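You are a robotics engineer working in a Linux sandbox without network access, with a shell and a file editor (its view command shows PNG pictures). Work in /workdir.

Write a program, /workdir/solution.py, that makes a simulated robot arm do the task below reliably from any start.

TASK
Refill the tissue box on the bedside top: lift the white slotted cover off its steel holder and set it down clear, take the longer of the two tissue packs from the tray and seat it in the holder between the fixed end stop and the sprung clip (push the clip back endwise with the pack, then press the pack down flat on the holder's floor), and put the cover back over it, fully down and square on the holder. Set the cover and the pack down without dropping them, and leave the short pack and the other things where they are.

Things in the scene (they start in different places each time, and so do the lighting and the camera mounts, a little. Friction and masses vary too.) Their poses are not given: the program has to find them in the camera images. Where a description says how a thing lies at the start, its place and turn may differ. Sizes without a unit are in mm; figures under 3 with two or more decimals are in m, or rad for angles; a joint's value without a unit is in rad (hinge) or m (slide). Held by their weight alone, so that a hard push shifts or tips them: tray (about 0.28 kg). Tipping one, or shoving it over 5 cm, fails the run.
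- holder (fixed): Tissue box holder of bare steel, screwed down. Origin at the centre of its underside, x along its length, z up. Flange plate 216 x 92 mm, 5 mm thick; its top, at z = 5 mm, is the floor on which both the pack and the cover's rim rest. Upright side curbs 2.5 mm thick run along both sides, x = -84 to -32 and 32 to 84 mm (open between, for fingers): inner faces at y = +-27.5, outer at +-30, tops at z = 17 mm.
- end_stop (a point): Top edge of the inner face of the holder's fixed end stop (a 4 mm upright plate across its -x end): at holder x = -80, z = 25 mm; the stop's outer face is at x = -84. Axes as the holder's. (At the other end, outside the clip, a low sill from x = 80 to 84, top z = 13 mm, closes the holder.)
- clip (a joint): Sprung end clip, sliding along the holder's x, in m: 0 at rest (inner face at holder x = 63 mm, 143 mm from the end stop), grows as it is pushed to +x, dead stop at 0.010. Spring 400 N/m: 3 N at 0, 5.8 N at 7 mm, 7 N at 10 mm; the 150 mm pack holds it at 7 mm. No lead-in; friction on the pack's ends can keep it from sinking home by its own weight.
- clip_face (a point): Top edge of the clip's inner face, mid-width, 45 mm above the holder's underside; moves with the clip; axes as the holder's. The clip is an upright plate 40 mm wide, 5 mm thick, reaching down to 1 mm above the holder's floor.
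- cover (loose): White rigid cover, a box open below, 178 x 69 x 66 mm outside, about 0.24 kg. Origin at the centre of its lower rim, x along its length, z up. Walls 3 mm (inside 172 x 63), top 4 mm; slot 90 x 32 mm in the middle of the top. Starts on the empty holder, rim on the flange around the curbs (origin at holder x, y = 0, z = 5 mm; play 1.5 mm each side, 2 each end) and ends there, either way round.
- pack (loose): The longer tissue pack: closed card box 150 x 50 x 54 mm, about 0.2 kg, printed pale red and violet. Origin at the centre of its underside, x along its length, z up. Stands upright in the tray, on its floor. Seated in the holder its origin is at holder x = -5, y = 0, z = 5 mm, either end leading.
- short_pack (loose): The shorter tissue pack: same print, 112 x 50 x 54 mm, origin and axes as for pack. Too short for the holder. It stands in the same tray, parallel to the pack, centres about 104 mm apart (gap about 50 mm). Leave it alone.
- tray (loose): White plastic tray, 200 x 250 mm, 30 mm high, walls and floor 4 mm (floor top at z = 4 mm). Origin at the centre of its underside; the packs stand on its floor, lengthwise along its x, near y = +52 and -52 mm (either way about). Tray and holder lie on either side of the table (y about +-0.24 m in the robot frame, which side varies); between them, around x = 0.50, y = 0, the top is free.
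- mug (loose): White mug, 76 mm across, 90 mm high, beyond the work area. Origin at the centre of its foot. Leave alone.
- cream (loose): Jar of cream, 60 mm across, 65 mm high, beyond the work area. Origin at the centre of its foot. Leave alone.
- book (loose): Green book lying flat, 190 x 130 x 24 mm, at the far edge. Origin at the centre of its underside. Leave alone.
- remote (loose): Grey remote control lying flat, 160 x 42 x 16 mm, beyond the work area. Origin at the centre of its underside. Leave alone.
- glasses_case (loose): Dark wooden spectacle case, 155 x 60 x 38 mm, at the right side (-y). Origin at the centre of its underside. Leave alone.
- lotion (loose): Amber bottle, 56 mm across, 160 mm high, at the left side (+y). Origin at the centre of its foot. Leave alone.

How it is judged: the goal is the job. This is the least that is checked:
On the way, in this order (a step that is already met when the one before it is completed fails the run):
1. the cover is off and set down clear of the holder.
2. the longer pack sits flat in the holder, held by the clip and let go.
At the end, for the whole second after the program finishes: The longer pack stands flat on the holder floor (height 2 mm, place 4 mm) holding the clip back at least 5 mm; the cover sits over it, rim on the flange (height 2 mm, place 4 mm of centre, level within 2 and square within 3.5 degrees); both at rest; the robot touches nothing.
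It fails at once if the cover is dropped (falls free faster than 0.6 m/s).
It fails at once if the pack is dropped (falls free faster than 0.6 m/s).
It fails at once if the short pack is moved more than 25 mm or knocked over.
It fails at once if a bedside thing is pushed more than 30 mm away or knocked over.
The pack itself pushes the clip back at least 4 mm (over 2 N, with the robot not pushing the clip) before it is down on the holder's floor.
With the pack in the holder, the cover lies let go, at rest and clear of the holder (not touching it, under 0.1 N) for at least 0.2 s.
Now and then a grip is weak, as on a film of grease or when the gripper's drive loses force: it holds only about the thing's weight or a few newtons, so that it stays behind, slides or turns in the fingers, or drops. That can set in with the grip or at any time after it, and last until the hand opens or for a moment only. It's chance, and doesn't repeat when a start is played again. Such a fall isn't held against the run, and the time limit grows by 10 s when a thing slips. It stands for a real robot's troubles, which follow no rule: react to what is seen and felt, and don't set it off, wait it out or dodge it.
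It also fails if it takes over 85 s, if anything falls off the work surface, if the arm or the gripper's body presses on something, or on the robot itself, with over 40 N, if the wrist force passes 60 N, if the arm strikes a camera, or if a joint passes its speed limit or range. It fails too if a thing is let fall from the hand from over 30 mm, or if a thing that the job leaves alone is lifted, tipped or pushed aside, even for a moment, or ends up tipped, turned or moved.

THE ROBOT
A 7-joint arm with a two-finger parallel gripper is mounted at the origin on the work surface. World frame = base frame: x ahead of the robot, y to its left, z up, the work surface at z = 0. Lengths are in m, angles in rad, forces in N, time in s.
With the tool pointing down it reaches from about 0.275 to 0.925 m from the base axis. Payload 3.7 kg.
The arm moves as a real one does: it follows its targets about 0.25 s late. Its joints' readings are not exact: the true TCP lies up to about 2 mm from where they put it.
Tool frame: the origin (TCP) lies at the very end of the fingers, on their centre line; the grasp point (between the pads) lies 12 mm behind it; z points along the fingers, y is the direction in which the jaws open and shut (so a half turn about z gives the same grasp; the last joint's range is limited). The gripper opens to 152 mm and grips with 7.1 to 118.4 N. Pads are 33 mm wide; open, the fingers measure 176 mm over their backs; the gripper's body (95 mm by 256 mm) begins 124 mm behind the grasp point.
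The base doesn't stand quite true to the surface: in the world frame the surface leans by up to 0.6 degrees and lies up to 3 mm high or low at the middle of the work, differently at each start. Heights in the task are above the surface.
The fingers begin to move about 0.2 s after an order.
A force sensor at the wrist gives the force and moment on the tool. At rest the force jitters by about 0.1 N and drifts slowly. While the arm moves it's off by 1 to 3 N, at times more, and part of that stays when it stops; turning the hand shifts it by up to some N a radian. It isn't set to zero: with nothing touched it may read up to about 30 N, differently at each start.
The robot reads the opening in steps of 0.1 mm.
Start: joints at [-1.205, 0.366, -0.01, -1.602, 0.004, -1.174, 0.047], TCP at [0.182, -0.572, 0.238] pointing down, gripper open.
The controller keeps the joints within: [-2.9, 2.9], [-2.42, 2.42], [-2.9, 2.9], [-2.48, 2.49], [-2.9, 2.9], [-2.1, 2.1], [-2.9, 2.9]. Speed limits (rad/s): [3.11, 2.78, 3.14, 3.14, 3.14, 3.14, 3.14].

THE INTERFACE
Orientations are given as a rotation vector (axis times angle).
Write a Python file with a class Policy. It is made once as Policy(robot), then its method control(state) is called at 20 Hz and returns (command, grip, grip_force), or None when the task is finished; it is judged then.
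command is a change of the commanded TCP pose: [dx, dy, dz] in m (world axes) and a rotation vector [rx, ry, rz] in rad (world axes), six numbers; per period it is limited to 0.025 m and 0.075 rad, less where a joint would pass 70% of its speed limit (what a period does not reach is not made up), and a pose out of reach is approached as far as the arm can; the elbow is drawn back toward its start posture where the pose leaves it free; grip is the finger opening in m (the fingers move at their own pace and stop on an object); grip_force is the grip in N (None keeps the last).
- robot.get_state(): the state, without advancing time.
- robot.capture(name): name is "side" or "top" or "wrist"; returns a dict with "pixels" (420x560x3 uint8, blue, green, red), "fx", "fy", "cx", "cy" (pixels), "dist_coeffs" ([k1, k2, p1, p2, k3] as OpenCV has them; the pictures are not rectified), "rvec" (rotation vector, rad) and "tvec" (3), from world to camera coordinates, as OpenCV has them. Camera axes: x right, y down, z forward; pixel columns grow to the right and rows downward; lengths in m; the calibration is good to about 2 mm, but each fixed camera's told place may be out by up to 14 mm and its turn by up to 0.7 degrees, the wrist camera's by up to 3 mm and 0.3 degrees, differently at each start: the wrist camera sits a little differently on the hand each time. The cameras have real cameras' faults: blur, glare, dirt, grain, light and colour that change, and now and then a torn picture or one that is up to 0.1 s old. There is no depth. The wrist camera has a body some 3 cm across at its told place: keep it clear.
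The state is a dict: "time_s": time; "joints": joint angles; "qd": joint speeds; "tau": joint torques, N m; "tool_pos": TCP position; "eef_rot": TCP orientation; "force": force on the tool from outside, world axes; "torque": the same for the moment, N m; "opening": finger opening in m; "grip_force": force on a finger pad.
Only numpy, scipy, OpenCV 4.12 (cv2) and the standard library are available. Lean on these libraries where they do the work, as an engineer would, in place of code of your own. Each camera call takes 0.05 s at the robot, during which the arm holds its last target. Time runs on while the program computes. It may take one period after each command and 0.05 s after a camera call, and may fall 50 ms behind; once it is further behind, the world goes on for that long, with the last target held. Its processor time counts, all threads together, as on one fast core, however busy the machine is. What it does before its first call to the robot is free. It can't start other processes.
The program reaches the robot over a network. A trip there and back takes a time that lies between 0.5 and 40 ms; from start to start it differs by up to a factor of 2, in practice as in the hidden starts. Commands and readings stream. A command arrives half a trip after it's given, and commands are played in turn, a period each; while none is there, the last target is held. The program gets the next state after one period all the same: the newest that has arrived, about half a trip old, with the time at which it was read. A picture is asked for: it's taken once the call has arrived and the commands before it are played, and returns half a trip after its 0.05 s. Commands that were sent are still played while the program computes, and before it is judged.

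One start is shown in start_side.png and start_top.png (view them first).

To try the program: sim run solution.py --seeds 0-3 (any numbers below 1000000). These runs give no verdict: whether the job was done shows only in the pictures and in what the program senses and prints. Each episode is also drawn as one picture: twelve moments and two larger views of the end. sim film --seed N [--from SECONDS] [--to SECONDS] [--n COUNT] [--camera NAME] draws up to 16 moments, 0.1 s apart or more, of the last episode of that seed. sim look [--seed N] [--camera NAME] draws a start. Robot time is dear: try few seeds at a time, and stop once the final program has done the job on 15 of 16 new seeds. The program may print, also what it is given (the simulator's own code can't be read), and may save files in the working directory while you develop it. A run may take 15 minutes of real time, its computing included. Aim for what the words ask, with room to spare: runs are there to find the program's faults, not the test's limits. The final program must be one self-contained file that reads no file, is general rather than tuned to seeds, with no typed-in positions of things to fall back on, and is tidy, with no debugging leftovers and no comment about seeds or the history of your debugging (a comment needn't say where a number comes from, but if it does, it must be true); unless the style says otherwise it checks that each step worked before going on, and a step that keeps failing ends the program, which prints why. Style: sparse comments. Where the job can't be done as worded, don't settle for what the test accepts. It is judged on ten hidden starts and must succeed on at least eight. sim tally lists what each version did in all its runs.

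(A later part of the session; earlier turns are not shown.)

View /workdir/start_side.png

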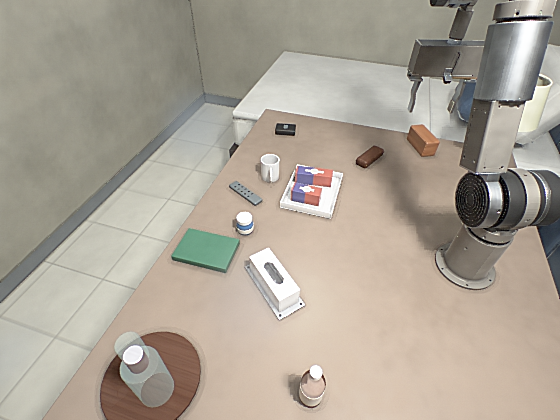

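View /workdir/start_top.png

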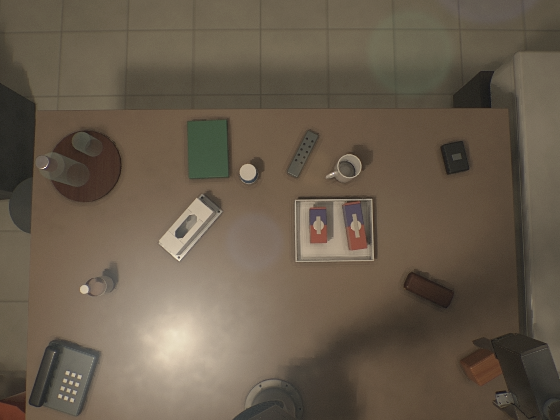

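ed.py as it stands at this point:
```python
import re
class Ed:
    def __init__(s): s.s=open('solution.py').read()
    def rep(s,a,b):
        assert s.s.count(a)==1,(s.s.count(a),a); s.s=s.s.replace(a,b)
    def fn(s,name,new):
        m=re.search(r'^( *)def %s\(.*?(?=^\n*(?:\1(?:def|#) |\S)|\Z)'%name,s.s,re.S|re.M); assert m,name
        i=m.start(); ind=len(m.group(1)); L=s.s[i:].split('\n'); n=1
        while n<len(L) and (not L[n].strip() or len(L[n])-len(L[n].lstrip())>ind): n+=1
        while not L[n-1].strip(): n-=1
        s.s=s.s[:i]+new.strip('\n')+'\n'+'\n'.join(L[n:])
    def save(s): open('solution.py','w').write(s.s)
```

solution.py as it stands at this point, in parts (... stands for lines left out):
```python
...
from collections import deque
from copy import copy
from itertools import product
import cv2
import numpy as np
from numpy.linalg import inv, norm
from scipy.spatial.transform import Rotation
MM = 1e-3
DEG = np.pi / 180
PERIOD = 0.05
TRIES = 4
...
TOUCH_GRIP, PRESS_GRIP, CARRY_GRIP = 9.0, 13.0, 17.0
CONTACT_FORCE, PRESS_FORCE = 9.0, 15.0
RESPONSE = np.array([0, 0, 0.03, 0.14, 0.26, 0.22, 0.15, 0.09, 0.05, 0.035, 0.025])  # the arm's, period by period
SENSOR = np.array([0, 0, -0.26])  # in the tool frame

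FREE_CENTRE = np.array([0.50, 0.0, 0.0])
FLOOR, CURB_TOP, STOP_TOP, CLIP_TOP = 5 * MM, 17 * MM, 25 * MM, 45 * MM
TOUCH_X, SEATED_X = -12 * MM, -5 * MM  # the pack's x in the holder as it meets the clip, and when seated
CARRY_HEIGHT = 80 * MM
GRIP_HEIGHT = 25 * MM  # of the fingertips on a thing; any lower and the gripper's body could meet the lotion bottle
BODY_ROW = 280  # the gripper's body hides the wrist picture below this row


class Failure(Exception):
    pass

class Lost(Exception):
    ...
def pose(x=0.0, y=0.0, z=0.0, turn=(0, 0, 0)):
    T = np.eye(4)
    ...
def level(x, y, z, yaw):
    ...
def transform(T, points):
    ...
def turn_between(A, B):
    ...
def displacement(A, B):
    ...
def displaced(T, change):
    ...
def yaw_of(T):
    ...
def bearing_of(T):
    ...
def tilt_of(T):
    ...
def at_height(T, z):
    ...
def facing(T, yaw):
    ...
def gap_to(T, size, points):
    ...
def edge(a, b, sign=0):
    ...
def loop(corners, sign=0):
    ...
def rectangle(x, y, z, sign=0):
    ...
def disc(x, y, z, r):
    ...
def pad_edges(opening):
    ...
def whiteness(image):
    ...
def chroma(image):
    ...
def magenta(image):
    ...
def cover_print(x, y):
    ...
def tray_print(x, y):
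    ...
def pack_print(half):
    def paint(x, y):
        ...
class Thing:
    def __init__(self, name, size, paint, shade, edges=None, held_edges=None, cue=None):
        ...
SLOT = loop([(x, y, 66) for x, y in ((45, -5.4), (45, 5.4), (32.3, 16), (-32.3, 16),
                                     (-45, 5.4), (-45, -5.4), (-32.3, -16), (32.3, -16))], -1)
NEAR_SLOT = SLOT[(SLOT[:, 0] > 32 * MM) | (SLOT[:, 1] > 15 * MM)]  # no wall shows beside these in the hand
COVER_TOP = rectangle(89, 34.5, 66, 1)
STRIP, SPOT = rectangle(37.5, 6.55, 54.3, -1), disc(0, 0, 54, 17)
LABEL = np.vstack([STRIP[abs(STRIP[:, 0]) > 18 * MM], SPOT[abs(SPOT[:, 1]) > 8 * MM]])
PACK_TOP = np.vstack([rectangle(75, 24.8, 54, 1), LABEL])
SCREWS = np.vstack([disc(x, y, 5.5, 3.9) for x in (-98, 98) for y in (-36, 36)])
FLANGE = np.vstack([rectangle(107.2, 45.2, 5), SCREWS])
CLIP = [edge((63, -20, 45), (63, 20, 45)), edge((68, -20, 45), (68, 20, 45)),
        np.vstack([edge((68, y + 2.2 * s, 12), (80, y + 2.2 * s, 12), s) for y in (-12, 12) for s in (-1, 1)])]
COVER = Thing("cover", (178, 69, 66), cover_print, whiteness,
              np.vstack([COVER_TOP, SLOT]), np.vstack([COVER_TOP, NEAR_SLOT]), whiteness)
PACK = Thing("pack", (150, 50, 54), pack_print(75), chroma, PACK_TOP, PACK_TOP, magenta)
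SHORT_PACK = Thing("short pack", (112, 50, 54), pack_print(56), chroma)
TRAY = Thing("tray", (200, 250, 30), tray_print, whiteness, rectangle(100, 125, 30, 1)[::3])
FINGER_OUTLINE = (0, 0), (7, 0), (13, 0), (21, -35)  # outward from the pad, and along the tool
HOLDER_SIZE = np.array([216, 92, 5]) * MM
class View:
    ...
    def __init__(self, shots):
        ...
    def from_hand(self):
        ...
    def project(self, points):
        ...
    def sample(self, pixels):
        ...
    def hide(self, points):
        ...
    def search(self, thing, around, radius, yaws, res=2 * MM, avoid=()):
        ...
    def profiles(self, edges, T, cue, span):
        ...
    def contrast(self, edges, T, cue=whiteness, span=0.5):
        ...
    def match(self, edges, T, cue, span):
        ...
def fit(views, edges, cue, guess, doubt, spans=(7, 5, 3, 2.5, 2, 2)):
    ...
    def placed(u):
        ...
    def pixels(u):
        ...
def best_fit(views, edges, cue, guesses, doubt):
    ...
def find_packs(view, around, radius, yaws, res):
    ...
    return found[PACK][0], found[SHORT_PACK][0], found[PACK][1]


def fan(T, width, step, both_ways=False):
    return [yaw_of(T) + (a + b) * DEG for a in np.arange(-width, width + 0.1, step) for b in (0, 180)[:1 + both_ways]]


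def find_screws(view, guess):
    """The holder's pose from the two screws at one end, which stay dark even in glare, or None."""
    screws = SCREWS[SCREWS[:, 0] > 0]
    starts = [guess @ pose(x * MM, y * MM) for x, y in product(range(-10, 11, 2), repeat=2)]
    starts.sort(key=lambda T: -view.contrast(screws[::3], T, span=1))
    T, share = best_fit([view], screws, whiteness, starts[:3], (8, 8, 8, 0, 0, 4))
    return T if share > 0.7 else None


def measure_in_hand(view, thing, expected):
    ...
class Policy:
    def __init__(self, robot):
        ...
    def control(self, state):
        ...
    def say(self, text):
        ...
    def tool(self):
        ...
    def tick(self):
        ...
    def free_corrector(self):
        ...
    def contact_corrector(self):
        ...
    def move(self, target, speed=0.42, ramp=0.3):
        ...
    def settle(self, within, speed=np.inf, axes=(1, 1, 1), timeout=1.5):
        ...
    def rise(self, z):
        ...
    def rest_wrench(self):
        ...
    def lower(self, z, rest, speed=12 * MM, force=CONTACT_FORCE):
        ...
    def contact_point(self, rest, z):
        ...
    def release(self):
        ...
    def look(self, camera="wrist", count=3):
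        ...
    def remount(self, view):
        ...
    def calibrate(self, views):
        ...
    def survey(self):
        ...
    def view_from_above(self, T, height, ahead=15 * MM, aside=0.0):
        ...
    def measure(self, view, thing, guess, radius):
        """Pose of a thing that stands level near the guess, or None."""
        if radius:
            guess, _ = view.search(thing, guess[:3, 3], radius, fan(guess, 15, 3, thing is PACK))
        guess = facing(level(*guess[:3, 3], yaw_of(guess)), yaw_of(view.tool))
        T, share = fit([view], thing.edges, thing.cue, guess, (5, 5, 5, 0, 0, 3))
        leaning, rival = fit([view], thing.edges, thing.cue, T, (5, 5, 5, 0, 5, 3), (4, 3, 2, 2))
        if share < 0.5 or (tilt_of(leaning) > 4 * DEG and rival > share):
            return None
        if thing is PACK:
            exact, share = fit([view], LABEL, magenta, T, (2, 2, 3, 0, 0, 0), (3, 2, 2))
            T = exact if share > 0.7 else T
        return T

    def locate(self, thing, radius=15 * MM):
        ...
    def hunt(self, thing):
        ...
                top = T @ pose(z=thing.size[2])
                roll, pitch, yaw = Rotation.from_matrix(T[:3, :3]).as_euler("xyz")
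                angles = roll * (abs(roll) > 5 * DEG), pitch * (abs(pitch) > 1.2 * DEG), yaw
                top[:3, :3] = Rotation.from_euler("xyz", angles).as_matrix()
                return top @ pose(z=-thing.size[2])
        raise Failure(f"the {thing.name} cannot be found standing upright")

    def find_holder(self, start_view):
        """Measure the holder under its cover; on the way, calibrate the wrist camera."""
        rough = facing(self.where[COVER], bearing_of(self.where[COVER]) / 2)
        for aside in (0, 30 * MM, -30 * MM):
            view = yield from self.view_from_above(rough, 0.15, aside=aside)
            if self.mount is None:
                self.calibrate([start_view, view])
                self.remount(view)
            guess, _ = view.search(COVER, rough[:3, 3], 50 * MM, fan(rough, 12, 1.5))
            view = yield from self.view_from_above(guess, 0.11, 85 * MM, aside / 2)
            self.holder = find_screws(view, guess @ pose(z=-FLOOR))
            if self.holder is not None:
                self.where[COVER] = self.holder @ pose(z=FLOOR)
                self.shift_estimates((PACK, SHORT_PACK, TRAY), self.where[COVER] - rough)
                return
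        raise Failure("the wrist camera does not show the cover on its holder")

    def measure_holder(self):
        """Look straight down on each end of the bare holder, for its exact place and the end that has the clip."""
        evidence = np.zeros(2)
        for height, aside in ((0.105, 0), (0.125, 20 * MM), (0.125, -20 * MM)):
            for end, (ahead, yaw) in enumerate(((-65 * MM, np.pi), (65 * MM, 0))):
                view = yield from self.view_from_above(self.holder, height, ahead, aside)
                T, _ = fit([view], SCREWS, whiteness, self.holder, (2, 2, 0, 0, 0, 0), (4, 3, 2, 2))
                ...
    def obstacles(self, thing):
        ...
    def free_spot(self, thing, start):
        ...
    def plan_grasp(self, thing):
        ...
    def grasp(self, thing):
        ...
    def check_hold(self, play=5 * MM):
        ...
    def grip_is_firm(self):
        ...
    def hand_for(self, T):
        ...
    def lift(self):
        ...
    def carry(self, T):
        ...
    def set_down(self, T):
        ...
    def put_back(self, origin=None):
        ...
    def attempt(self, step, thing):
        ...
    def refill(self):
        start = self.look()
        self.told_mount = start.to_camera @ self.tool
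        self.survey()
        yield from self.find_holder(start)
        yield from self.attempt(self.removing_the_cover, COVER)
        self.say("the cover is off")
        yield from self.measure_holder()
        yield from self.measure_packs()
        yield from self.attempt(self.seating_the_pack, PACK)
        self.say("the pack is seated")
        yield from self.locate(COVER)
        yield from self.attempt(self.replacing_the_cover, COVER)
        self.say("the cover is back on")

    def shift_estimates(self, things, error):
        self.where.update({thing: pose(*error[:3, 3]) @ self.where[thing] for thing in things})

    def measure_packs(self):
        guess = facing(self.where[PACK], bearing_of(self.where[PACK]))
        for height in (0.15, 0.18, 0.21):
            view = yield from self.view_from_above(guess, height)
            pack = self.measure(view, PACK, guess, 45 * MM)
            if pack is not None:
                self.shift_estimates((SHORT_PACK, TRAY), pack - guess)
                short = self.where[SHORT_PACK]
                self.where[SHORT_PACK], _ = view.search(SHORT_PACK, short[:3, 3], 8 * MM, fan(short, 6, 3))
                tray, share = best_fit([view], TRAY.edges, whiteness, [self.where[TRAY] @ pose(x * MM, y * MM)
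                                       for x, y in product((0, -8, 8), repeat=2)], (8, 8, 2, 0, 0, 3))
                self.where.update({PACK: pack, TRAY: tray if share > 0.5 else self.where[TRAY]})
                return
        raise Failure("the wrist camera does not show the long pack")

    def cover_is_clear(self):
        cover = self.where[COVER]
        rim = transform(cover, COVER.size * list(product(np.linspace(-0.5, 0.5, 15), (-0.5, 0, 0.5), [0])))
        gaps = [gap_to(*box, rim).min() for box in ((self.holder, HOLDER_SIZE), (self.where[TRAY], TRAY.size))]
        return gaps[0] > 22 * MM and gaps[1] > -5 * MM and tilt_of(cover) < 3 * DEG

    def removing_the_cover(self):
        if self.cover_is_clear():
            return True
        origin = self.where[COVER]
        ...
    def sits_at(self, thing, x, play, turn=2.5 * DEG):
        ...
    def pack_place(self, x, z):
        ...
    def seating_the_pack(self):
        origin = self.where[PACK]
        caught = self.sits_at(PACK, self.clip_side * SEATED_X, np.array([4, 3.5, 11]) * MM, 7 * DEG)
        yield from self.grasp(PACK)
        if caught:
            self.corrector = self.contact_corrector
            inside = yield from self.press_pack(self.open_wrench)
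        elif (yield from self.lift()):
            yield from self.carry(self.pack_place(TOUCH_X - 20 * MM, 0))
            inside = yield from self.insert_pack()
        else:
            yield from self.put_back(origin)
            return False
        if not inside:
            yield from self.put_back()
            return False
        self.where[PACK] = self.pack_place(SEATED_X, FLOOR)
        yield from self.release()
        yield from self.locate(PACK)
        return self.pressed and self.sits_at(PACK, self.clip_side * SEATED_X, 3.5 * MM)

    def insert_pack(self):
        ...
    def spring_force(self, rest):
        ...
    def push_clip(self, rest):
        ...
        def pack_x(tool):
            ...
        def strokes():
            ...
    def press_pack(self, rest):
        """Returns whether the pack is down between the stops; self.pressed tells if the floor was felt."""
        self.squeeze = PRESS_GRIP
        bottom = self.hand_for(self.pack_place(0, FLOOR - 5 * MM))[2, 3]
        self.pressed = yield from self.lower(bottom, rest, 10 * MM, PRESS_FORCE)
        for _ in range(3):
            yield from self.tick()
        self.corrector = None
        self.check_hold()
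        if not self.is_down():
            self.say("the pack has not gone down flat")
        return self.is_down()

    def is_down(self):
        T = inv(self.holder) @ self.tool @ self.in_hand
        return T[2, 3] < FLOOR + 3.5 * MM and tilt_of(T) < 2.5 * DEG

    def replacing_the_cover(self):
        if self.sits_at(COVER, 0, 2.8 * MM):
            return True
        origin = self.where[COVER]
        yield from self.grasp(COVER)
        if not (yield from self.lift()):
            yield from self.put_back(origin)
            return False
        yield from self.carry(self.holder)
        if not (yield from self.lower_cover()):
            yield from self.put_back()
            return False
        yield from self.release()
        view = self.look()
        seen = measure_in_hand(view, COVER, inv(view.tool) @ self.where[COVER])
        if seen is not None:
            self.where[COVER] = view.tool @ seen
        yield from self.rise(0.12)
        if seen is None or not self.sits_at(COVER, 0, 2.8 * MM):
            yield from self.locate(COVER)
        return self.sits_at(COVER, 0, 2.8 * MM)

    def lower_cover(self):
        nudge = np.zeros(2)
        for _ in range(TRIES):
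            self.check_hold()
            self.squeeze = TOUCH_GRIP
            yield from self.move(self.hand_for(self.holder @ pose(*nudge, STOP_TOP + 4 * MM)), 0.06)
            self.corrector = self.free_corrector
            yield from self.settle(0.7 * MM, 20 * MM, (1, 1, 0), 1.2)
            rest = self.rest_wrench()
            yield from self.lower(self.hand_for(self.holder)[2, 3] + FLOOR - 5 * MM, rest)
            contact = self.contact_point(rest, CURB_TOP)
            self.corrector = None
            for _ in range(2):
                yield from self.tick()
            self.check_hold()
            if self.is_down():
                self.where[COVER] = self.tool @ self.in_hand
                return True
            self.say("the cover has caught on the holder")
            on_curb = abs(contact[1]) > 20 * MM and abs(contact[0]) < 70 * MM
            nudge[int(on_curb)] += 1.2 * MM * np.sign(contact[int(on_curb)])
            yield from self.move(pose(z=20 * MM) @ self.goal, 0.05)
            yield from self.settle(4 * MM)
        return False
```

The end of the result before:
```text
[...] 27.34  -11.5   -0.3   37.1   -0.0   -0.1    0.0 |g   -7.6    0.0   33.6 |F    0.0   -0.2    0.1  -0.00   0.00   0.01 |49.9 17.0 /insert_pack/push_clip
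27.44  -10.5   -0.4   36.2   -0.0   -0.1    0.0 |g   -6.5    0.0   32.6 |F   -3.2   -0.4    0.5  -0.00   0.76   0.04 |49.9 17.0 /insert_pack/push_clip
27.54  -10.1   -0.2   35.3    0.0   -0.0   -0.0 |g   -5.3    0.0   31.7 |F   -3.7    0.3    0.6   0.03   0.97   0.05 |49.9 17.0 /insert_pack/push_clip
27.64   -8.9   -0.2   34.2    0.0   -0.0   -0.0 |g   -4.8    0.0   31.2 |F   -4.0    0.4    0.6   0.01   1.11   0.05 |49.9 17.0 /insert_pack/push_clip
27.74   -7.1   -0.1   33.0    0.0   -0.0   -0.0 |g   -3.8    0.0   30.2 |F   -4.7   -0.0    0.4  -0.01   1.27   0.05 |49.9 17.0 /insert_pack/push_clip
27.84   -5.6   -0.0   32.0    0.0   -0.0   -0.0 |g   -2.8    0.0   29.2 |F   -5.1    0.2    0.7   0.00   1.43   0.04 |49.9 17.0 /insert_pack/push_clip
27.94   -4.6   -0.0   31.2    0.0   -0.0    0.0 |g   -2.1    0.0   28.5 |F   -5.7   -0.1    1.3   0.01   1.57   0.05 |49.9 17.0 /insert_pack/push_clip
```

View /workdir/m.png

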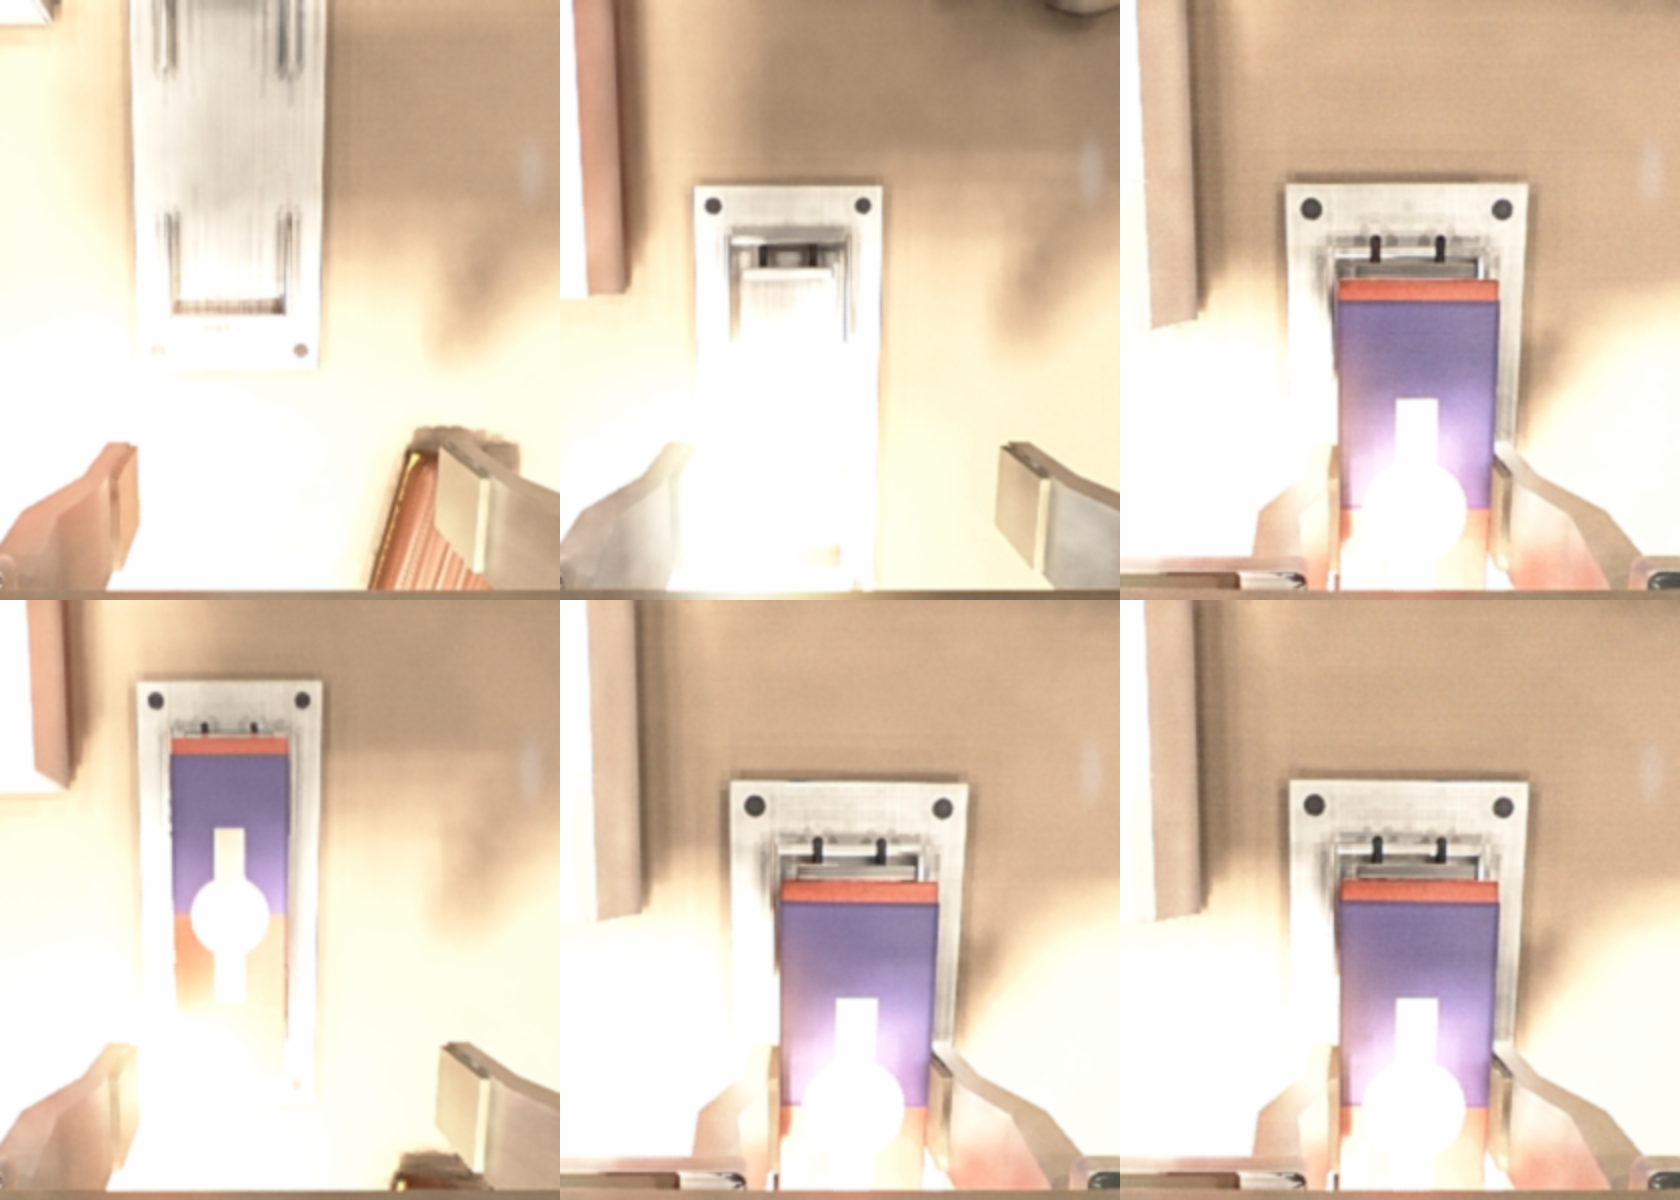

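```bash
cd /workdir; python3 - <<'E'
from ed import *
e=Ed()
e.rep("def find_screws(view, guess):","def find_screws(view, guess, end):")
e.rep("SCREWS[SCREWS[:, 0] > 0]","SCREWS[end * SCREWS[:, 0] > 0]")
e.rep("which stay dark even in glare, or None","which stand glare better than its outline, or None")
e.fn('find_holder','''
    def find_holder(self, start_view):
        """Measure the holder under its cover; on the way, calibrate the wrist camera."""
        rough = facing(self.where[COVER], bearing_of(self.where[COVER]) / 2)
        for aside in (0, 30 * MM, -30 * MM):
            view = yield from self.view_from_above(rough, 0.15, aside=aside)
            if self.mount is None:
                self.calibrate([start_view, view])
                self.remount(view)
            guess, _ = view.search(COVER, rough[:3, 3], 50 * MM, fan(rough, 12, 1.5))
            for end in (1, -1):
                view = yield from self.view_from_above(guess, 0.11, end * 85 * MM, aside / 2)
                self.holder = find_screws(view, guess @ pose(z=-FLOOR), end)
                if self.holder is not None:
                    self.where[COVER] = self.holder @ pose(z=FLOOR)
                    self.shift_estimates((PACK, SHORT_PACK, TRAY), self.where[COVER] - rough)
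                    return
        raise Failure("the wrist camera does not show the cover on its holder")
''')
e.rep("tilt_of(leaning) > 4 * DEG and rival","tilt_of(leaning) > (5.5 if thing is PACK else 4) * DEG and rival")
e.fn('measure_packs','''
    def measure_packs(self):
        guess = facing(self.where[PACK], bearing_of(self.where[PACK]))
        for height, ahead in ((0.15, 15 * MM), (0.17, 50 * MM), (0.19, -20 * MM)):
            view = yield from self.view_from_above(guess, height, ahead)
            pack = self.measure(view, PACK, guess, 45 * MM)
            if pack is not None:
                break
        else:
            raise Failure("the wrist camera does not show the long pack")
        self.shift_estimates((SHORT_PACK, TRAY), pack - guess)
        short = self.where[SHORT_PACK]
        self.where[SHORT_PACK], _ = view.search(SHORT_PACK, short[:3, 3], 8 * MM, fan(short, 6, 3))
        starts = [self.where[TRAY] @ pose(x * MM, y * MM) for x, y in product((0, -8, 8), repeat=2)]
        tray, share = best_fit([view], TRAY.edges, whiteness, starts, (8, 8, 2, 0, 0, 3))
        if share > 0.5:
            self.where[TRAY] = tray
        mismatch = tray[2, 3] + TRAY_FLOOR - pack[2, 3]
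        self.where[PACK] = pose(z=mismatch / 2) @ pack if share > 0.9 and abs(mismatch) < 6 * MM else pack
''')
e.rep("CARRY_HEIGHT = 80 * MM\n","TRAY_FLOOR = 4 * MM\nDOWN_PLAY = (CURB_TOP - FLOOR) / 2  # tells a thing on the holder's floor from one caught on its curbs\nCARRY_HEIGHT = 80 * MM\n")
e.fn('sits_at','''
    def sits_at(self, thing, x, play, turn):
        T = facing(inv(self.holder) @ self.where[thing], 0)
        return (abs(T[:3, 3] - [x, 0, FLOOR]) < play).all() and norm(turn_between(np.eye(4), T)) < turn

    def pack_is_between_stops(self):
        return self.sits_at(PACK, self.clip_side * SEATED_X, (3.5 * MM, 4 * MM, 10 * MM), 5.5 * DEG)

    def cover_is_on(self):
        return self.sits_at(COVER, 0, (3.5 * MM, 3 * MM, DOWN_PLAY), 2.5 * DEG)
''')
e.rep("caught = self.sits_at(PACK, self.clip_side * SEATED_X, np.array([4, 3.5, 11]) * MM, 7 * DEG)","caught = self.pack_is_between_stops()")
e.rep("self.sits_at(PACK, self.clip_side * SEATED_X, 3.5 * MM)","self.pack_is_between_stops()")
e.s=e.s.replace("self.sits_at(COVER, 0, 2.8 * MM)","self.cover_is_on()")
e.rep("FLOOR + 3.5 * MM and tilt","FLOOR + DOWN_PLAY and tilt")
e.rep("self.pack_place(0, FLOOR - 5 * MM)","self.pack_place(0, FLOOR - 7 * MM)")
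e.rep("+ FLOOR - 5 * MM, rest)","+ FLOOR - 7 * MM, rest)")
e.save()
E
sed -n '/^class Policy/,$p' solution.py; awk 'length>120{print FILENAME": "FNR}' solution.py; wc -l solution.py
```

```text
class Policy:
    def __init__(self, robot):
        cv2.setNumThreads(1)
        self.robot = robot
        self.steps = self.refill()
        self.state = self.goal = self.home = None
        self.tools, self.goals, self.wrenches = deque(maxlen=4), deque(maxlen=6), deque(maxlen=12)
        self.sent, self.squeezes, self.grip_forces = deque(maxlen=len(RESPONSE)), deque(maxlen=9), deque(maxlen=2)
        self.opening, self.squeeze = 0.152, TOUCH_GRIP
        self.trim, self.corrector = np.zeros(6), None
        self.told_mount = self.mount = None
        self.where = {}
        self.holder = self.clip_side = self.seated_view = None
        self.held = self.in_hand = self.clear_opening = self.open_wrench = None
        self.pressed = False

    def control(self, state):
        self.state = state
        self.tools.append(pose(*state["tool_pos"], state["eef_rot"]))
        self.wrenches.append(np.r_[state["force"], state["torque"]])
        self.squeezes.append(self.squeeze)
        self.grip_forces.append(state["grip_force"])
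        if self.goal is None:
            self.goal = self.home = self.tool
            self.sent.append(self.tool)
        try:
            next(self.steps)
        except StopIteration:
            return None
        except Failure as reason:
            self.say(f"giving up: {reason}")
            return None
        self.goals.append(self.goal)
        self.sent.append(displaced(self.goal, self.trim))
        return displacement(self.sent[-2], self.sent[-1]), self.opening, self.squeeze

    def say(self, text):
        print(f"{self.state['time_s']:5.1f} s  {text}")

    @property
    def tool(self):
        return self.tools[-1]

    # Motion

    def tick(self):
        self.trim = self.corrector() if self.corrector else 0.75 * self.trim
        yield
        if self.held and self.state["opening"] < self.held.size[1] - 6 * MM:
            raise Lost

    def free_corrector(self):
        """Doubles sideways errors, so that stuck joints break free sooner."""
        error = np.clip((self.goals[0] - self.tool)[:2, 3], -1.2 * MM, 1.2 * MM)
        return 0.75 * self.trim + 0.25 * np.r_[error, 0, 0, 0, 0]

    def contact_corrector(self):
        """In contact the arm does not make up what joint friction takes; this adds the shortfall."""
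        shortfall = RESPONSE @ [displacement(self.tool, sent) for sent in reversed(self.sent)]
        limit = np.repeat([14 * MM, 2.5 * DEG], 3)
        return np.clip(shortfall, -limit, limit)

    def move(self, target, speed=0.42, ramp=0.3):
        start = self.goal
        change = displacement(start, target)
        nearest = min(0.33, norm(start[:2, 3]), norm(target[:2, 3]))
        wrist_turn = abs(change[5] - 1.3 * (bearing_of(target) - bearing_of(start)))
        duration = max(norm(change[:3]) / speed, norm(change[3:]) / 1.35, wrist_turn / 1.8) + ramp
        t = np.arange(0, duration, PERIOD) + PERIOD / 2
        pace = np.minimum(np.minimum(t, t[::-1]), ramp)
        for s in np.cumsum(pace) / pace.sum():
            self.goal = displaced(start, s * change)
            self.goal[:2, 3] *= max(1, nearest / norm(self.goal[:2, 3]))
            yield from self.tick()

    def settle(self, within, speed=np.inf, axes=(1, 1, 1), timeout=1.5):
        for _ in range(int(timeout / PERIOD)):
            moved = displacement(self.tools[-3], self.tool)
            still = norm(moved[:3]) + 0.1 * norm(moved[3:]) < speed * 2 * PERIOD
            if still and norm((self.goal - self.tool)[:3, 3] * axes) < within:
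                return
            yield from self.tick()

    def rise(self, z):
        """Go straight up, gently at first: the joints break free one by one, which swings the hand."""
        if self.goal[2, 3] < z - 10 * MM:
            yield from self.move(pose(z=6 * MM) @ self.goal, 20 * MM, 0.05)
            yield from self.move(at_height(self.goal, z), 0.18, 0.45)
            yield from self.settle(20 * MM)

    def rest_wrench(self):
        return np.median(list(self.wrenches)[-5:], axis=0)

    def lower(self, z, rest, speed=12 * MM, force=CONTACT_FORCE):
        """Sink to z or until something pushes back; returns whether it did."""
        waited = 0
        while waited < 14 and self.tool[2, 3] > z + MM:
            waited += self.goal[2, 3] <= z + 1e-6
            self.goal = at_height(self.goal, max(z, self.goal[2, 3] - speed * PERIOD))
            yield from self.tick()
            if self.wrenches[-1][2] - rest[2] > force:
                self.goal = at_height(self.goal, self.tool[2, 3] - 0.5 * MM)
                return True
        return False

    def contact_point(self, rest, z):
        """Where on the level z the force now felt acts, in the holder's frame."""
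        force, torque = np.split(self.wrenches[-1] - rest, 2)
        if force[2] < 4:
            return np.zeros(3)
        point = transform(self.tool, SENSOR) + np.cross(force, torque) / (force @ force)
        return transform(inv(self.holder), point + force * (self.holder[2, 3] + z - point[2]) / force[2])

    def release(self):
        self.held = self.corrector = None
        self.opening = self.clear_opening
        for _ in range(30):
            yield from self.tick()
            if self.state["opening"] > self.opening - 6 * MM:
                return
        raise Failure("the fingers do not open")

    # Seeing

    def look(self, camera="wrist", count=3):
        view = View([self.robot.capture(camera) for _ in range(count)])
        if camera == "wrist" and self.mount is not None:
            self.remount(view)
        return view

    def remount(self, view):
        view.tool = inv(view.to_camera) @ self.told_mount
        view.to_camera = self.mount @ inv(view.tool)
        view.hidden[BODY_ROW:] = 1
        for side in (-1, 1):
            finger = [(x, side * (self.state["opening"] / 2 / MM + y), z)
                      for x in (-17, 17) for y, z in ((0, 0), (12, 0), (0, -45), (35, -110), (10, -110))]
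            view.hide(transform(view.tool, np.array(finger) * MM))

    def calibrate(self, views):
        """Correct the wrist camera's told mount by where it sees the finger pads."""
        views = [copy(view) for view in views]
        for view in views:
            view.to_camera = self.told_mount
        pads = pad_edges(self.state["opening"])
        guess = max((pose(x * MM, y * MM) for x, y in product(np.arange(-4.5, 5, 1.5), repeat=2)),
                    key=lambda T: sum(view.contrast(pads, T) for view in views))
        shift, share = fit(views, pads, whiteness, guess, (3, 3, 2, 0, 0, 0.1), (3, 2.5, 2, 2))
        self.mount = self.told_mount @ shift if share > 0.4 else self.told_mount

    def survey(self):
        around, yaws = FREE_CENTRE + [0, 0, FLOOR], np.arange(0, 360, 7.5) * DEG
        for camera in ("top", "top", "side", "side"):
            view = self.look(camera)
            either, _ = view.search(PACK, around, 0.5, yaws[::2], 7 * MM)
            pack, short, score = find_packs(view, either[:3, 3], 0.14, fan(either, 45, 7.5, True), 4 * MM)
            if score > 0.6:
                break
        else:
            raise Failure("the fixed cameras do not show the packs")
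        tray, _ = view.search(TRAY, np.r_[(pack + short)[:2, 3] / 2, 0], 30 * MM, fan(short, 30, 2), 3 * MM)
        covers = []
        for camera in ("top", "side"):
            covers.append(self.look(camera).search(COVER, around, 0.45, yaws[:24], 5 * MM, [(tray, 0.22)]))
            if covers[-1][1] > 0.6:
                break
        cover, score = max(covers, key=lambda found: found[1])
        if score < 0.35:
            raise Failure("the fixed cameras do not show the cover")
        self.where = {PACK: pack, SHORT_PACK: short, TRAY: tray, COVER: cover}

    def view_from_above(self, T, height, ahead=15 * MM, aside=0.0):
        """Bring the wrist camera over T and look."""
        camera = inv(self.told_mount)[:3, 3]
        target = level(*T[:2, 3], height, yaw_of(T)) @ pose(ahead - camera[0], aside + camera[1], turn=(np.pi, 0, 0))
        target[:2, 3] *= max(1, 0.29 / norm(target[:2, 3]))
        yield from self.rise(min(height, 0.105))
        self.opening = max(self.opening, 0.11)
        yield from self.move(target)
        yield from self.settle(5 * MM)
        return self.look()

    def measure(self, view, thing, guess, radius):
        """Pose of a thing that stands level near the guess, or None."""
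        if radius:
            guess, _ = view.search(thing, guess[:3, 3], radius, fan(guess, 15, 3, thing is PACK))
        guess = facing(level(*guess[:3, 3], yaw_of(guess)), yaw_of(view.tool))
        T, share = fit([view], thing.edges, thing.cue, guess, (5, 5, 5, 0, 0, 3))
        leaning, rival = fit([view], thing.edges, thing.cue, T, (5, 5, 5, 0, 5, 3), (4, 3, 2, 2))
        if share < 0.5 or (tilt_of(leaning) > (5.5 if thing is PACK else 4) * DEG and rival > share):
            return None
        if thing is PACK:
            exact, share = fit([view], LABEL, magenta, T, (2, 2, 3, 0, 0, 0), (3, 2, 2))
            T = exact if share > 0.7 else T
        return T

    def locate(self, thing, radius=15 * MM):
        guess = facing(self.where[thing], yaw_of(self.goal))
        if np.cos(yaw_of(guess) - bearing_of(guess)) < -0.5:
            guess = facing(guess, bearing_of(guess))
        view = yield from self.view_from_above(guess, 0.12)
        T = self.measure(view, thing, guess, 0)
        if T is None:
            T = self.measure(self.look(), thing, guess, radius)
        self.where[thing] = T if T is not None else (yield from self.hunt(thing))
        return self.where[thing]

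    def hunt(self, thing):
        """Find a thing that has fallen and may lean on something, from two viewpoints."""
        yaws = np.arange(0, 360 if thing is PACK else 180, 10) * DEG
        avoid = [(self.where[SHORT_PACK], 35 * MM)]
        guess = level(*self.where[thing][:2, 3], 10 * MM, yaw_of(self.goal))
        for wide in (False, True):
            if wide:
                yield from self.rise(0.2)
                yield from self.move(self.home)
                yield from self.settle(30 * MM)
                guess, _ = self.look("top").search(thing, FREE_CENTRE + [0, 0, FLOOR], 0.45, yaws, 5 * MM, avoid)
            else:
                view = yield from self.view_from_above(guess, 0.2)
                guess, _ = view.search(thing, guess[:3, 3], 0.14, yaws, 4 * MM, avoid)
            guess = facing(guess, (yaw_of(self.holder) + bearing_of(guess)) / 2)
            first = yield from self.view_from_above(guess, 0.16)
            starts = [first.search(thing, np.r_[guess[:2, 3], z * MM], 25 * MM, fan(guess, 9, 3, thing is PACK), 3 * MM)
                      for z in (0, 15, 30, 50)]
            middle = facing(max(starts, key=lambda s: s[1])[0], yaw_of(guess)) @ pose(z=thing.size[2])
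            leans = [middle @ pose(turn=(0, a * DEG, 0)) @ pose(z=-thing.size[2]) for a in (0, -10, 10, -20, 20)]
            T, share = best_fit([first], thing.edges, thing.cue, leans, (8, 8, 15, 5, 10, 4))
            if share > 0.45:
                second = yield from self.view_from_above(T, 0.15, 55 * MM, 22 * MM)
                T, share = fit([first, second], thing.edges, thing.cue, T, (8, 8, 15, 8, 8, 4))
            if share > 0.55:
                top = T @ pose(z=thing.size[2])
                roll, pitch, yaw = Rotation.from_matrix(T[:3, :3]).as_euler("xyz")
                angles = roll * (abs(roll) > 5 * DEG), pitch * (abs(pitch) > 1.2 * DEG), yaw
                top[:3, :3] = Rotation.from_euler("xyz", angles).as_matrix()
                return top @ pose(z=-thing.size[2])
        raise Failure(f"the {thing.name} cannot be found standing upright")

    def find_holder(self, start_view):
        """Measure the holder under its cover; on the way, calibrate the wrist camera."""
        rough = facing(self.where[COVER], bearing_of(self.where[COVER]) / 2)
        for aside in (0, 30 * MM, -30 * MM):
            view = yield from self.view_from_above(rough, 0.15, aside=aside)
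            if self.mount is None:
                self.calibrate([start_view, view])
                self.remount(view)
            guess, _ = view.search(COVER, rough[:3, 3], 50 * MM, fan(rough, 12, 1.5))
            for end in (1, -1):
                view = yield from self.view_from_above(guess, 0.11, end * 85 * MM, aside / 2)
                self.holder = find_screws(view, guess @ pose(z=-FLOOR), end)
                if self.holder is not None:
                    self.where[COVER] = self.holder @ pose(z=FLOOR)
                    self.shift_estimates((PACK, SHORT_PACK, TRAY), self.where[COVER] - rough)
                    return
        raise Failure("the wrist camera does not show the cover on its holder")

    def measure_holder(self):
        """Look straight down on each end of the bare holder, for its exact place and the end that has the clip."""
        evidence = np.zeros(2)
        for height, aside in ((0.105, 0), (0.125, 20 * MM), (0.125, -20 * MM)):
            for end, (ahead, yaw) in enumerate(((-65 * MM, np.pi), (65 * MM, 0))):
                view = yield from self.view_from_above(self.holder, height, ahead, aside)
                T, _ = fit([view], SCREWS, whiteness, self.holder, (2, 2, 0, 0, 0, 0), (4, 3, 2, 2))
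                evidence[end] += sum(view.contrast(part, T @ level(0, 0, 0, yaw), span=1) for part in CLIP)
            if evidence.max() > 1.25 * evidence.min():
                break
        else:
            raise Failure("the holder's clip cannot be made out")
        self.clip_side = 1 if evidence[1] > evidence[0] else -1
        # The picture from the first grip was taken where the hand must return to, so the arm's errors cancel.
        for source, edges, turn in ((view, FLANGE, 1), (view, SCREWS, 0), (self.seated_view, SCREWS, 0)):
            T, share = fit([source], edges, whiteness, self.holder, (1, 1, 0, 0, 0, turn), (3, 2.5, 2, 2))
            if share > 0.65 and norm((T - self.holder)[:3, 3]) < 2 * MM:
                self.holder = T

    # Planning

    def obstacles(self, thing):
        """Everything near the work but the thing itself, as boxes (pose, size)."""
        tray = self.where[TRAY]
        boxes = [(self.where[other], other.size) for other in (COVER, PACK, SHORT_PACK) if other is not thing]
        boxes.append((self.holder, HOLDER_SIZE))
        for side in (-1, 1):
            boxes += [(tray @ pose(x=side * 0.098), (0.010, 0.256, 0.032)),
                      (tray @ pose(y=side * 0.123), (0.206, 0.010, 0.032)),
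                      (self.holder @ pose(x=side * 0.058), (0.052, 0.060, CURB_TOP)),
                      (self.holder @ pose(x=side * 0.073), (0.022, 0.050, CLIP_TOP))]
        return boxes

    def free_spot(self, thing, start):
        """A place on the free part of the top, near to start and off the pack's way if possible."""
        boxes = self.obstacles(thing) + [(self.where[TRAY], TRAY.size)]
        way = (self.holder - self.where[PACK])[:3, 3]
< truncated lines 295-308 >
... 0.02)
                score -= 0.04 * abs(transform(inv(self.holder), places)[:, 1])  # carried endwise it is hard to topple
            if np.cos(yaw) > -0.3:
                options.append((score.max(), level(*places[score.argmax()], yaw)))
        return max(options, key=lambda option: option[0])[1]

    def plan_grasp(self, thing):
        """Hand pose and opening at which the fingers come down on nothing."""
        T = self.where[thing]
        _, pitch, yaw = Rotation.from_matrix(T[:3, :3]).as_euler("xyz")
        middle = transform(T, np.array([0, 0, 0.7 * thing.size[2]]))
        T = level(*middle, yaw) @ pose(turn=(0, pitch, 0)) @ pose(z=-0.7 * thing.size[2])
        for along, higher, margin in product((0, 15, -15, 30, -30, 45, -45), (0, 8, 12), (13, 9, 6)):
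            hand = T @ pose(along * MM, 0, GRIP_HEIGHT + higher * MM, (np.pi, 0, 0))
            inner = thing.size[1] / 2 + margin * MM
            tips = transform(hand, np.array([(x * MM, side * (inner + y * MM), z * MM) for x, (y, z), side in
                                             product(range(-18, 19, 6), FINGER_OUTLINE, (-1, 1))]))
            if not any(((gap_to(place, size, tips) < 3 * MM) & (tips[:, 2] < place[2, 3] + size[2] + 4 * MM)).any()
                       for place, size in self.obstacles(thing)):
                return hand, 2 * inner, inv(hand) @ T
        raise Failure(f"there is no room for the fingers beside the {thing.name}")

    # Handling

    def grasp(self, thing):
        hand, self.clear_opening, self.in_hand = self.plan_grasp(thing)
        self.opening, self.squeeze = self.clear_opening, TOUCH_GRIP
        yield from self.move(hand @ pose(z=-60 * MM), ramp=0.2)
        yield from self.settle(12 * MM)
        yield from self.move(hand @ pose(z=1.5 * MM), 0.14, 0.2)
        yield from self.settle(3.5 * MM, 30 * MM)
        self.goal = hand @ pose(z=-MM)  # stops the arm creeping down on the thing
        self.opening, self.open_wrench = thing.size[1] - 15 * MM, self.rest_wrench()
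        for _ in range(20):
            yield from self.tick()
            if self.state["opening"] < thing.size[1] + MM:
                break
        yield from self.tick()
        self.held = thing
        view = self.look()
        if not -3 * MM < self.state["opening"] - thing.size[1] < 15 * MM:
            raise Lost
        self.in_hand[::2, 3] = (inv(view.tool) @ hand @ self.in_hand)[::2, 3]
        marks = LABEL if thing is PACK else thing.held_edges
        seen, share = fit([view.from_hand()], marks, thing.cue, self.in_hand, (3, 0.05, 0, 0, 0, 0.05))
        if share > 0.5:
            self.in_hand = seen
        return view

    def check_hold(self, play=5 * MM):
        """Update the held thing's pose in the hand; returns whether it has stayed put, firmly held."""
        seen = measure_in_hand(self.look(count=1), self.held, self.in_hand)
        if seen is not self.in_hand:  # a single picture may be torn
            seen = measure_in_hand(self.look(), self.held, self.in_hand)
        if seen is None:
            return False
        change, self.in_hand = displacement(self.in_hand, seen), seen
        return norm(change[:3]) < play and norm(change[3:]) < 4 * DEG and self.grip_is_firm()

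    def grip_is_firm(self):
        return max(self.grip_forces) > 0.8 * min(self.squeezes)

    def hand_for(self, T):
        return T @ inv(self.in_hand)

    def lift(self):
        """Returns whether the thing has come up firmly held."""
        top = self.goal[2, 3] + max(CARRY_HEIGHT - (self.goal @ self.in_hand)[2, 3], 55 * MM)
        yield from self.move(pose(z=4 * MM) @ self.goal, 20 * MM, 0.1)
        self.squeeze = CARRY_GRIP
        for _ in self.move(at_height(self.goal, top), 0.14, 0.4):
            yield
            if not self.grip_is_firm():
                break
        yield from self.settle(10 * MM)
        return self.check_hold() and self.goal[2, 3] > top - MM

    def carry(self, T):
        yield from self.move(self.hand_for(at_height(T, CARRY_HEIGHT)), 0.35, 0.35)
        yield from self.settle(6 * MM)

    def set_down(self, T):
        thing, hand = self.held, self.hand_for(T)
        self.squeeze = TOUCH_GRIP
        rest = np.min(self.wrenches, axis=0)
        yield from self.move(pose(z=7 * MM) @ hand, 0.11, 0.45)
        yield from self.settle(5 * MM)
        yield from self.lower(max(hand[2, 3] - 12 * MM, T[2, 3] + 8 * MM), rest, 15 * MM)
        self.where[thing] = T
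        yield from self.release()
        yield from self.locate(thing)

    def put_back(self, origin=None):
        """Set the thing down for a new grip: where it stood, if that was flat, or else on a free spot."""
        thing = self.held
        self.say(f"setting the {thing.name} down to grip it anew")
        if origin is None or tilt_of(origin) > 2.5 * DEG or origin[2, 3] > self.holder[2, 3] + 13 * MM:
            origin = self.free_spot(thing, self.goal)
            yield from self.rise(self.hand_for(at_height(origin, CARRY_HEIGHT))[2, 3])
            yield from self.carry(origin)
        yield from self.set_down(origin)

    def attempt(self, step, thing):
        for _ in range(TRIES):
            try:
                if (yield from step()):
                    return
            except Lost:
                self.say(f"the {thing.name} is not in the hand")
                self.where[thing] = self.tools[0] @ self.in_hand
                self.held = self.corrector = None
                self.opening, self.squeeze = self.clear_opening, TOUCH_GRIP
                yield from self.move(at_height(self.goal, max(self.goal[2, 3], self.tool[2, 3]) + 15 * MM), ramp=0.05)
                self.where[thing] = yield from self.hunt(thing)
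        raise Failure(f"{step.__name__.replace('_', ' ')} failed {TRIES} times")

    # The job

    def refill(self):
        start = self.look()
        self.told_mount = start.to_camera @ self.tool
        self.survey()
        yield from self.find_holder(start)
        yield from self.attempt(self.removing_the_cover, COVER)
        self.say("the cover is off")
        yield from self.measure_holder()
        yield from self.measure_packs()
        yield from self.attempt(self.seating_the_pack, PACK)
        self.say("the pack is seated")
        yield from self.locate(COVER)
        yield from self.attempt(self.replacing_the_cover, COVER)
        self.say("the cover is back on")

    def shift_estimates(self, things, error):
        self.where.update({thing: pose(*error[:3, 3]) @ self.where[thing] for thing in things})

    def measure_packs(self):
        guess = facing(self.where[PACK], bearing_of(self.where[PACK]))
        for height, ahead in ((0.15, 15 * MM), (0.17, 50 * MM), (0.19, -20 * MM)):
            view = yield from self.view_from_above(guess, height, ahead)
            pack = self.measure(view, PACK, guess, 45 * MM)
            if pack is not None:
                break
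        else:
            raise Failure("the wrist camera does not show the long pack")
        self.shift_estimates((SHORT_PACK, TRAY), pack - guess)
        short = self.where[SHORT_PACK]
        self.where[SHORT_PACK], _ = view.search(SHORT_PACK, short[:3, 3], 8 * MM, fan(short, 6, 3))
        starts = [self.where[TRAY] @ pose(x * MM, y * MM) for x, y in product((0, -8, 8), repeat=2)]
        tray, share = best_fit([view], TRAY.edges, whiteness, starts, (8, 8, 2, 0, 0, 3))
        if share > 0.5:
            self.where[TRAY] = tray
        mismatch = tray[2, 3] + TRAY_FLOOR - pack[2, 3]
        self.where[PACK] = pose(z=mismatch / 2) @ pack if share > 0.9 and abs(mismatch) < 6 * MM else pack

    def cover_is_clear(self):
        cover = self.where[COVER]
        rim = transform(cover, COVER.size * list(product(np.linspace(-0.5, 0.5, 15), (-0.5, 0, 0.5), [0])))
        gaps = [gap_to(*box, rim).min() for box in ((self.holder, HOLDER_SIZE), (self.where[TRAY], TRAY.size))]
        return gaps[0] > 22 * MM and gaps[1] > -5 * MM and tilt_of(cover) < 3 * DEG

    def removing_the_cover(self):
        if self.cover_is_clear():
            return True
        origin = self.where[COVER]
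        spot = self.free_spot(COVER, origin)
        view = yield from self.grasp(COVER)
        if self.seated_view is None:
            view.hide(transform(view.tool @ self.in_hand, COVER.corners))
            self.seated_view = view
        if not (yield from self.lift()):
            yield from self.put_back(origin)
            return False
        yield from self.carry(spot)
        yield from self.set_down(spot)
        return self.cover_is_clear()

    def sits_at(self, thing, x, play, turn):
        T = facing(inv(self.holder) @ self.where[thing], 0)
        return (abs(T[:3, 3] - [x, 0, FLOOR]) < play).all() and norm(turn_between(np.eye(4), T)) < turn

    def pack_is_between_stops(self):
        return self.sits_at(PACK, self.clip_side * SEATED_X, (3.5 * MM, 4 * MM, 10 * MM), 5.5 * DEG)

    def cover_is_on(self):
        return self.sits_at(COVER, 0, (3.5 * MM, 3 * MM, DOWN_PLAY), 2.5 * DEG)

    def pack_place(self, x, z):
        return self.holder @ pose(self.clip_side * x, 0, z)

    def seating_the_pack(self):
        origin = self.where[PACK]
        caught = self.pack_is_between_stops()
        yield from self.grasp(PACK)
        if caught:
            self.corrector = self.contact_corrector
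            inside = yield from self.press_pack(self.open_wrench)
        elif (yield from self.lift()):
            yield from self.carry(self.pack_place(TOUCH_X - 20 * MM, 0))
            inside = yield from self.insert_pack()
        else:
            yield from self.put_back(origin)
            return False
        if not inside:
            yield from self.put_back()
            return False
        self.where[PACK] = self.pack_place(SEATED_X, FLOOR)
        yield from self.release()
        yield from self.locate(PACK)
        return self.pressed and self.pack_is_between_stops()

    def insert_pack(self):
        """Push the clip back with the pack's end, riding clear over the end stop, then press the pack down."""
        if not self.check_hold(2.5 * MM):
            return False
        yield from self.move(self.hand_for(self.pack_place(TOUCH_X - 13 * MM, CLIP_TOP + 2 * MM)), 0.06)
        yield from self.settle(4 * MM)
        rest = self.rest_wrench()
        if (yield from self.push_clip(rest)):
            yield from self.move(pose(z=-8.5 * MM) @ self.goal, 7 * MM, 0.1)
            yield from self.settle(0.8 * MM, axes=(1, 1, 0.2))
            if (yield from self.press_pack(rest)):
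                return True
        else:
            self.say("the pack does not hold the clip back")
        self.corrector = None
        yield from self.move(at_height(self.goal, self.hand_for(self.pack_place(0, CLIP_TOP - 5 * MM))[2, 3]), 0.04)
        yield from self.move(pose(*-15 * MM * self.clip_side * self.holder[:3, 0]) @ self.goal, 0.03)
        return False

    def spring_force(self, rest):
        """The clip's push, from the wrist's moment, which is far steadier than its force reading."""
        return self.clip_side * (self.wrenches[-1] - rest)[3:] @ self.holder[:3, 1] / norm(SENSOR)

    def push_clip(self, rest):
        """Returns whether the spring is felt and the grip has held."""
        def pack_x(tool):
            return self.clip_side * (inv(self.holder) @ tool @ self.in_hand)[0, 3]

        def strokes():
            yield from self.move(self.hand_for(self.pack_place(SEATED_X, STOP_TOP + 6.5 * MM)), 15 * MM, 0.05)
            x = SEATED_X + 2 * MM + 0.7 * np.clip(error or 0, -2.5 * MM, 2.5 * MM)
            yield from self.move(self.hand_for(self.pack_place(x, STOP_TOP + 3.5 * MM)), 15 * MM, 0.05)
            yield from self.settle(0.6 * MM, axes=(1, 1, 0.5), timeout=2.5)

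        error = None
        for _ in strokes():
            yield
            if self.wrenches[-1][2] - rest[2] > CONTACT_FORCE or self.spring_force(rest) > 20:
                return False
            if error is None and self.spring_force(rest) > 2:
                error = (pack_x(self.tools[-2]) + pack_x(self.tool)) / 2 - TOUCH_X
                self.corrector = self.contact_corrector
        return self.check_hold(1.5 * MM) and self.spring_force(rest) > 3.5

    def press_pack(self, rest):
        """Returns whether the pack is down between the stops; self.pressed tells if the floor was felt."""
        self.squeeze = PRESS_GRIP
        bottom = self.hand_for(self.pack_place(0, FLOOR - 7 * MM))[2, 3]
        self.pressed = yield from self.lower(bottom, rest, 10 * MM, PRESS_FORCE)
        for _ in range(3):
            yield from self.tick()
        self.corrector = None
        self.check_hold()
        if not self.is_down():
            self.say("the pack has not gone down flat")
        return self.is_down()

    def is_down(self):
        T = inv(self.holder) @ self.tool @ self.in_hand
        return T[2, 3] < FLOOR + DOWN_PLAY and tilt_of(T) < 2.5 * DEG

    def replacing_the_cover(self):
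        if self.cover_is_on():
            return True
        origin = self.where[COVER]
        yield from self.grasp(COVER)
        if not (yield from self.lift()):
            yield from self.put_back(origin)
            return False
        yield from self.carry(self.holder)
        if not (yield from self.lower_cover()):
            yield from self.put_back()
            return False
        yield from self.release()
        view = self.look()
        seen = measure_in_hand(view, COVER, inv(view.tool) @ self.where[COVER])
        if seen is not None:
            self.where[COVER] = view.tool @ seen
        yield from self.rise(0.12)
        if seen is None or not self.cover_is_on():
            yield from self.locate(COVER)
        return self.cover_is_on()

    def lower_cover(self):
        nudge = np.zeros(2)
        for _ in range(TRIES):
            self.check_hold()
            self.squeeze = TOUCH_GRIP
            yield from self.move(self.hand_for(self.holder @ pose(*nudge, STOP_TOP + 4 * MM)), 0.06)
            self.corrector = self.free_corrector
            yield from self.settle(0.7 * MM, 20 * MM, (1, 1, 0), 1.2)
            rest = self.rest_wrench()
            yield from self.lower(self.hand_for(self.holder)[2, 3] + FLOOR - 7 * MM, rest)
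            contact = self.contact_point(rest, CURB_TOP)
            self.corrector = None
            for _ in range(2):
                yield from self.tick()
            self.check_hold()
            if self.is_down():
                self.where[COVER] = self.tool @ self.in_hand
                return True
            self.say("the cover has caught on the holder")
            on_curb = abs(contact[1]) > 20 * MM and abs(contact[0]) < 70 * MM
            nudge[int(on_curb)] += 1.2 * MM * np.sign(contact[int(on_curb)])
            yield from self.move(pose(z=20 * MM) @ self.goal, 0.05)
            yield from self.settle(4 * MM)
        return False
1000 solution.py
```

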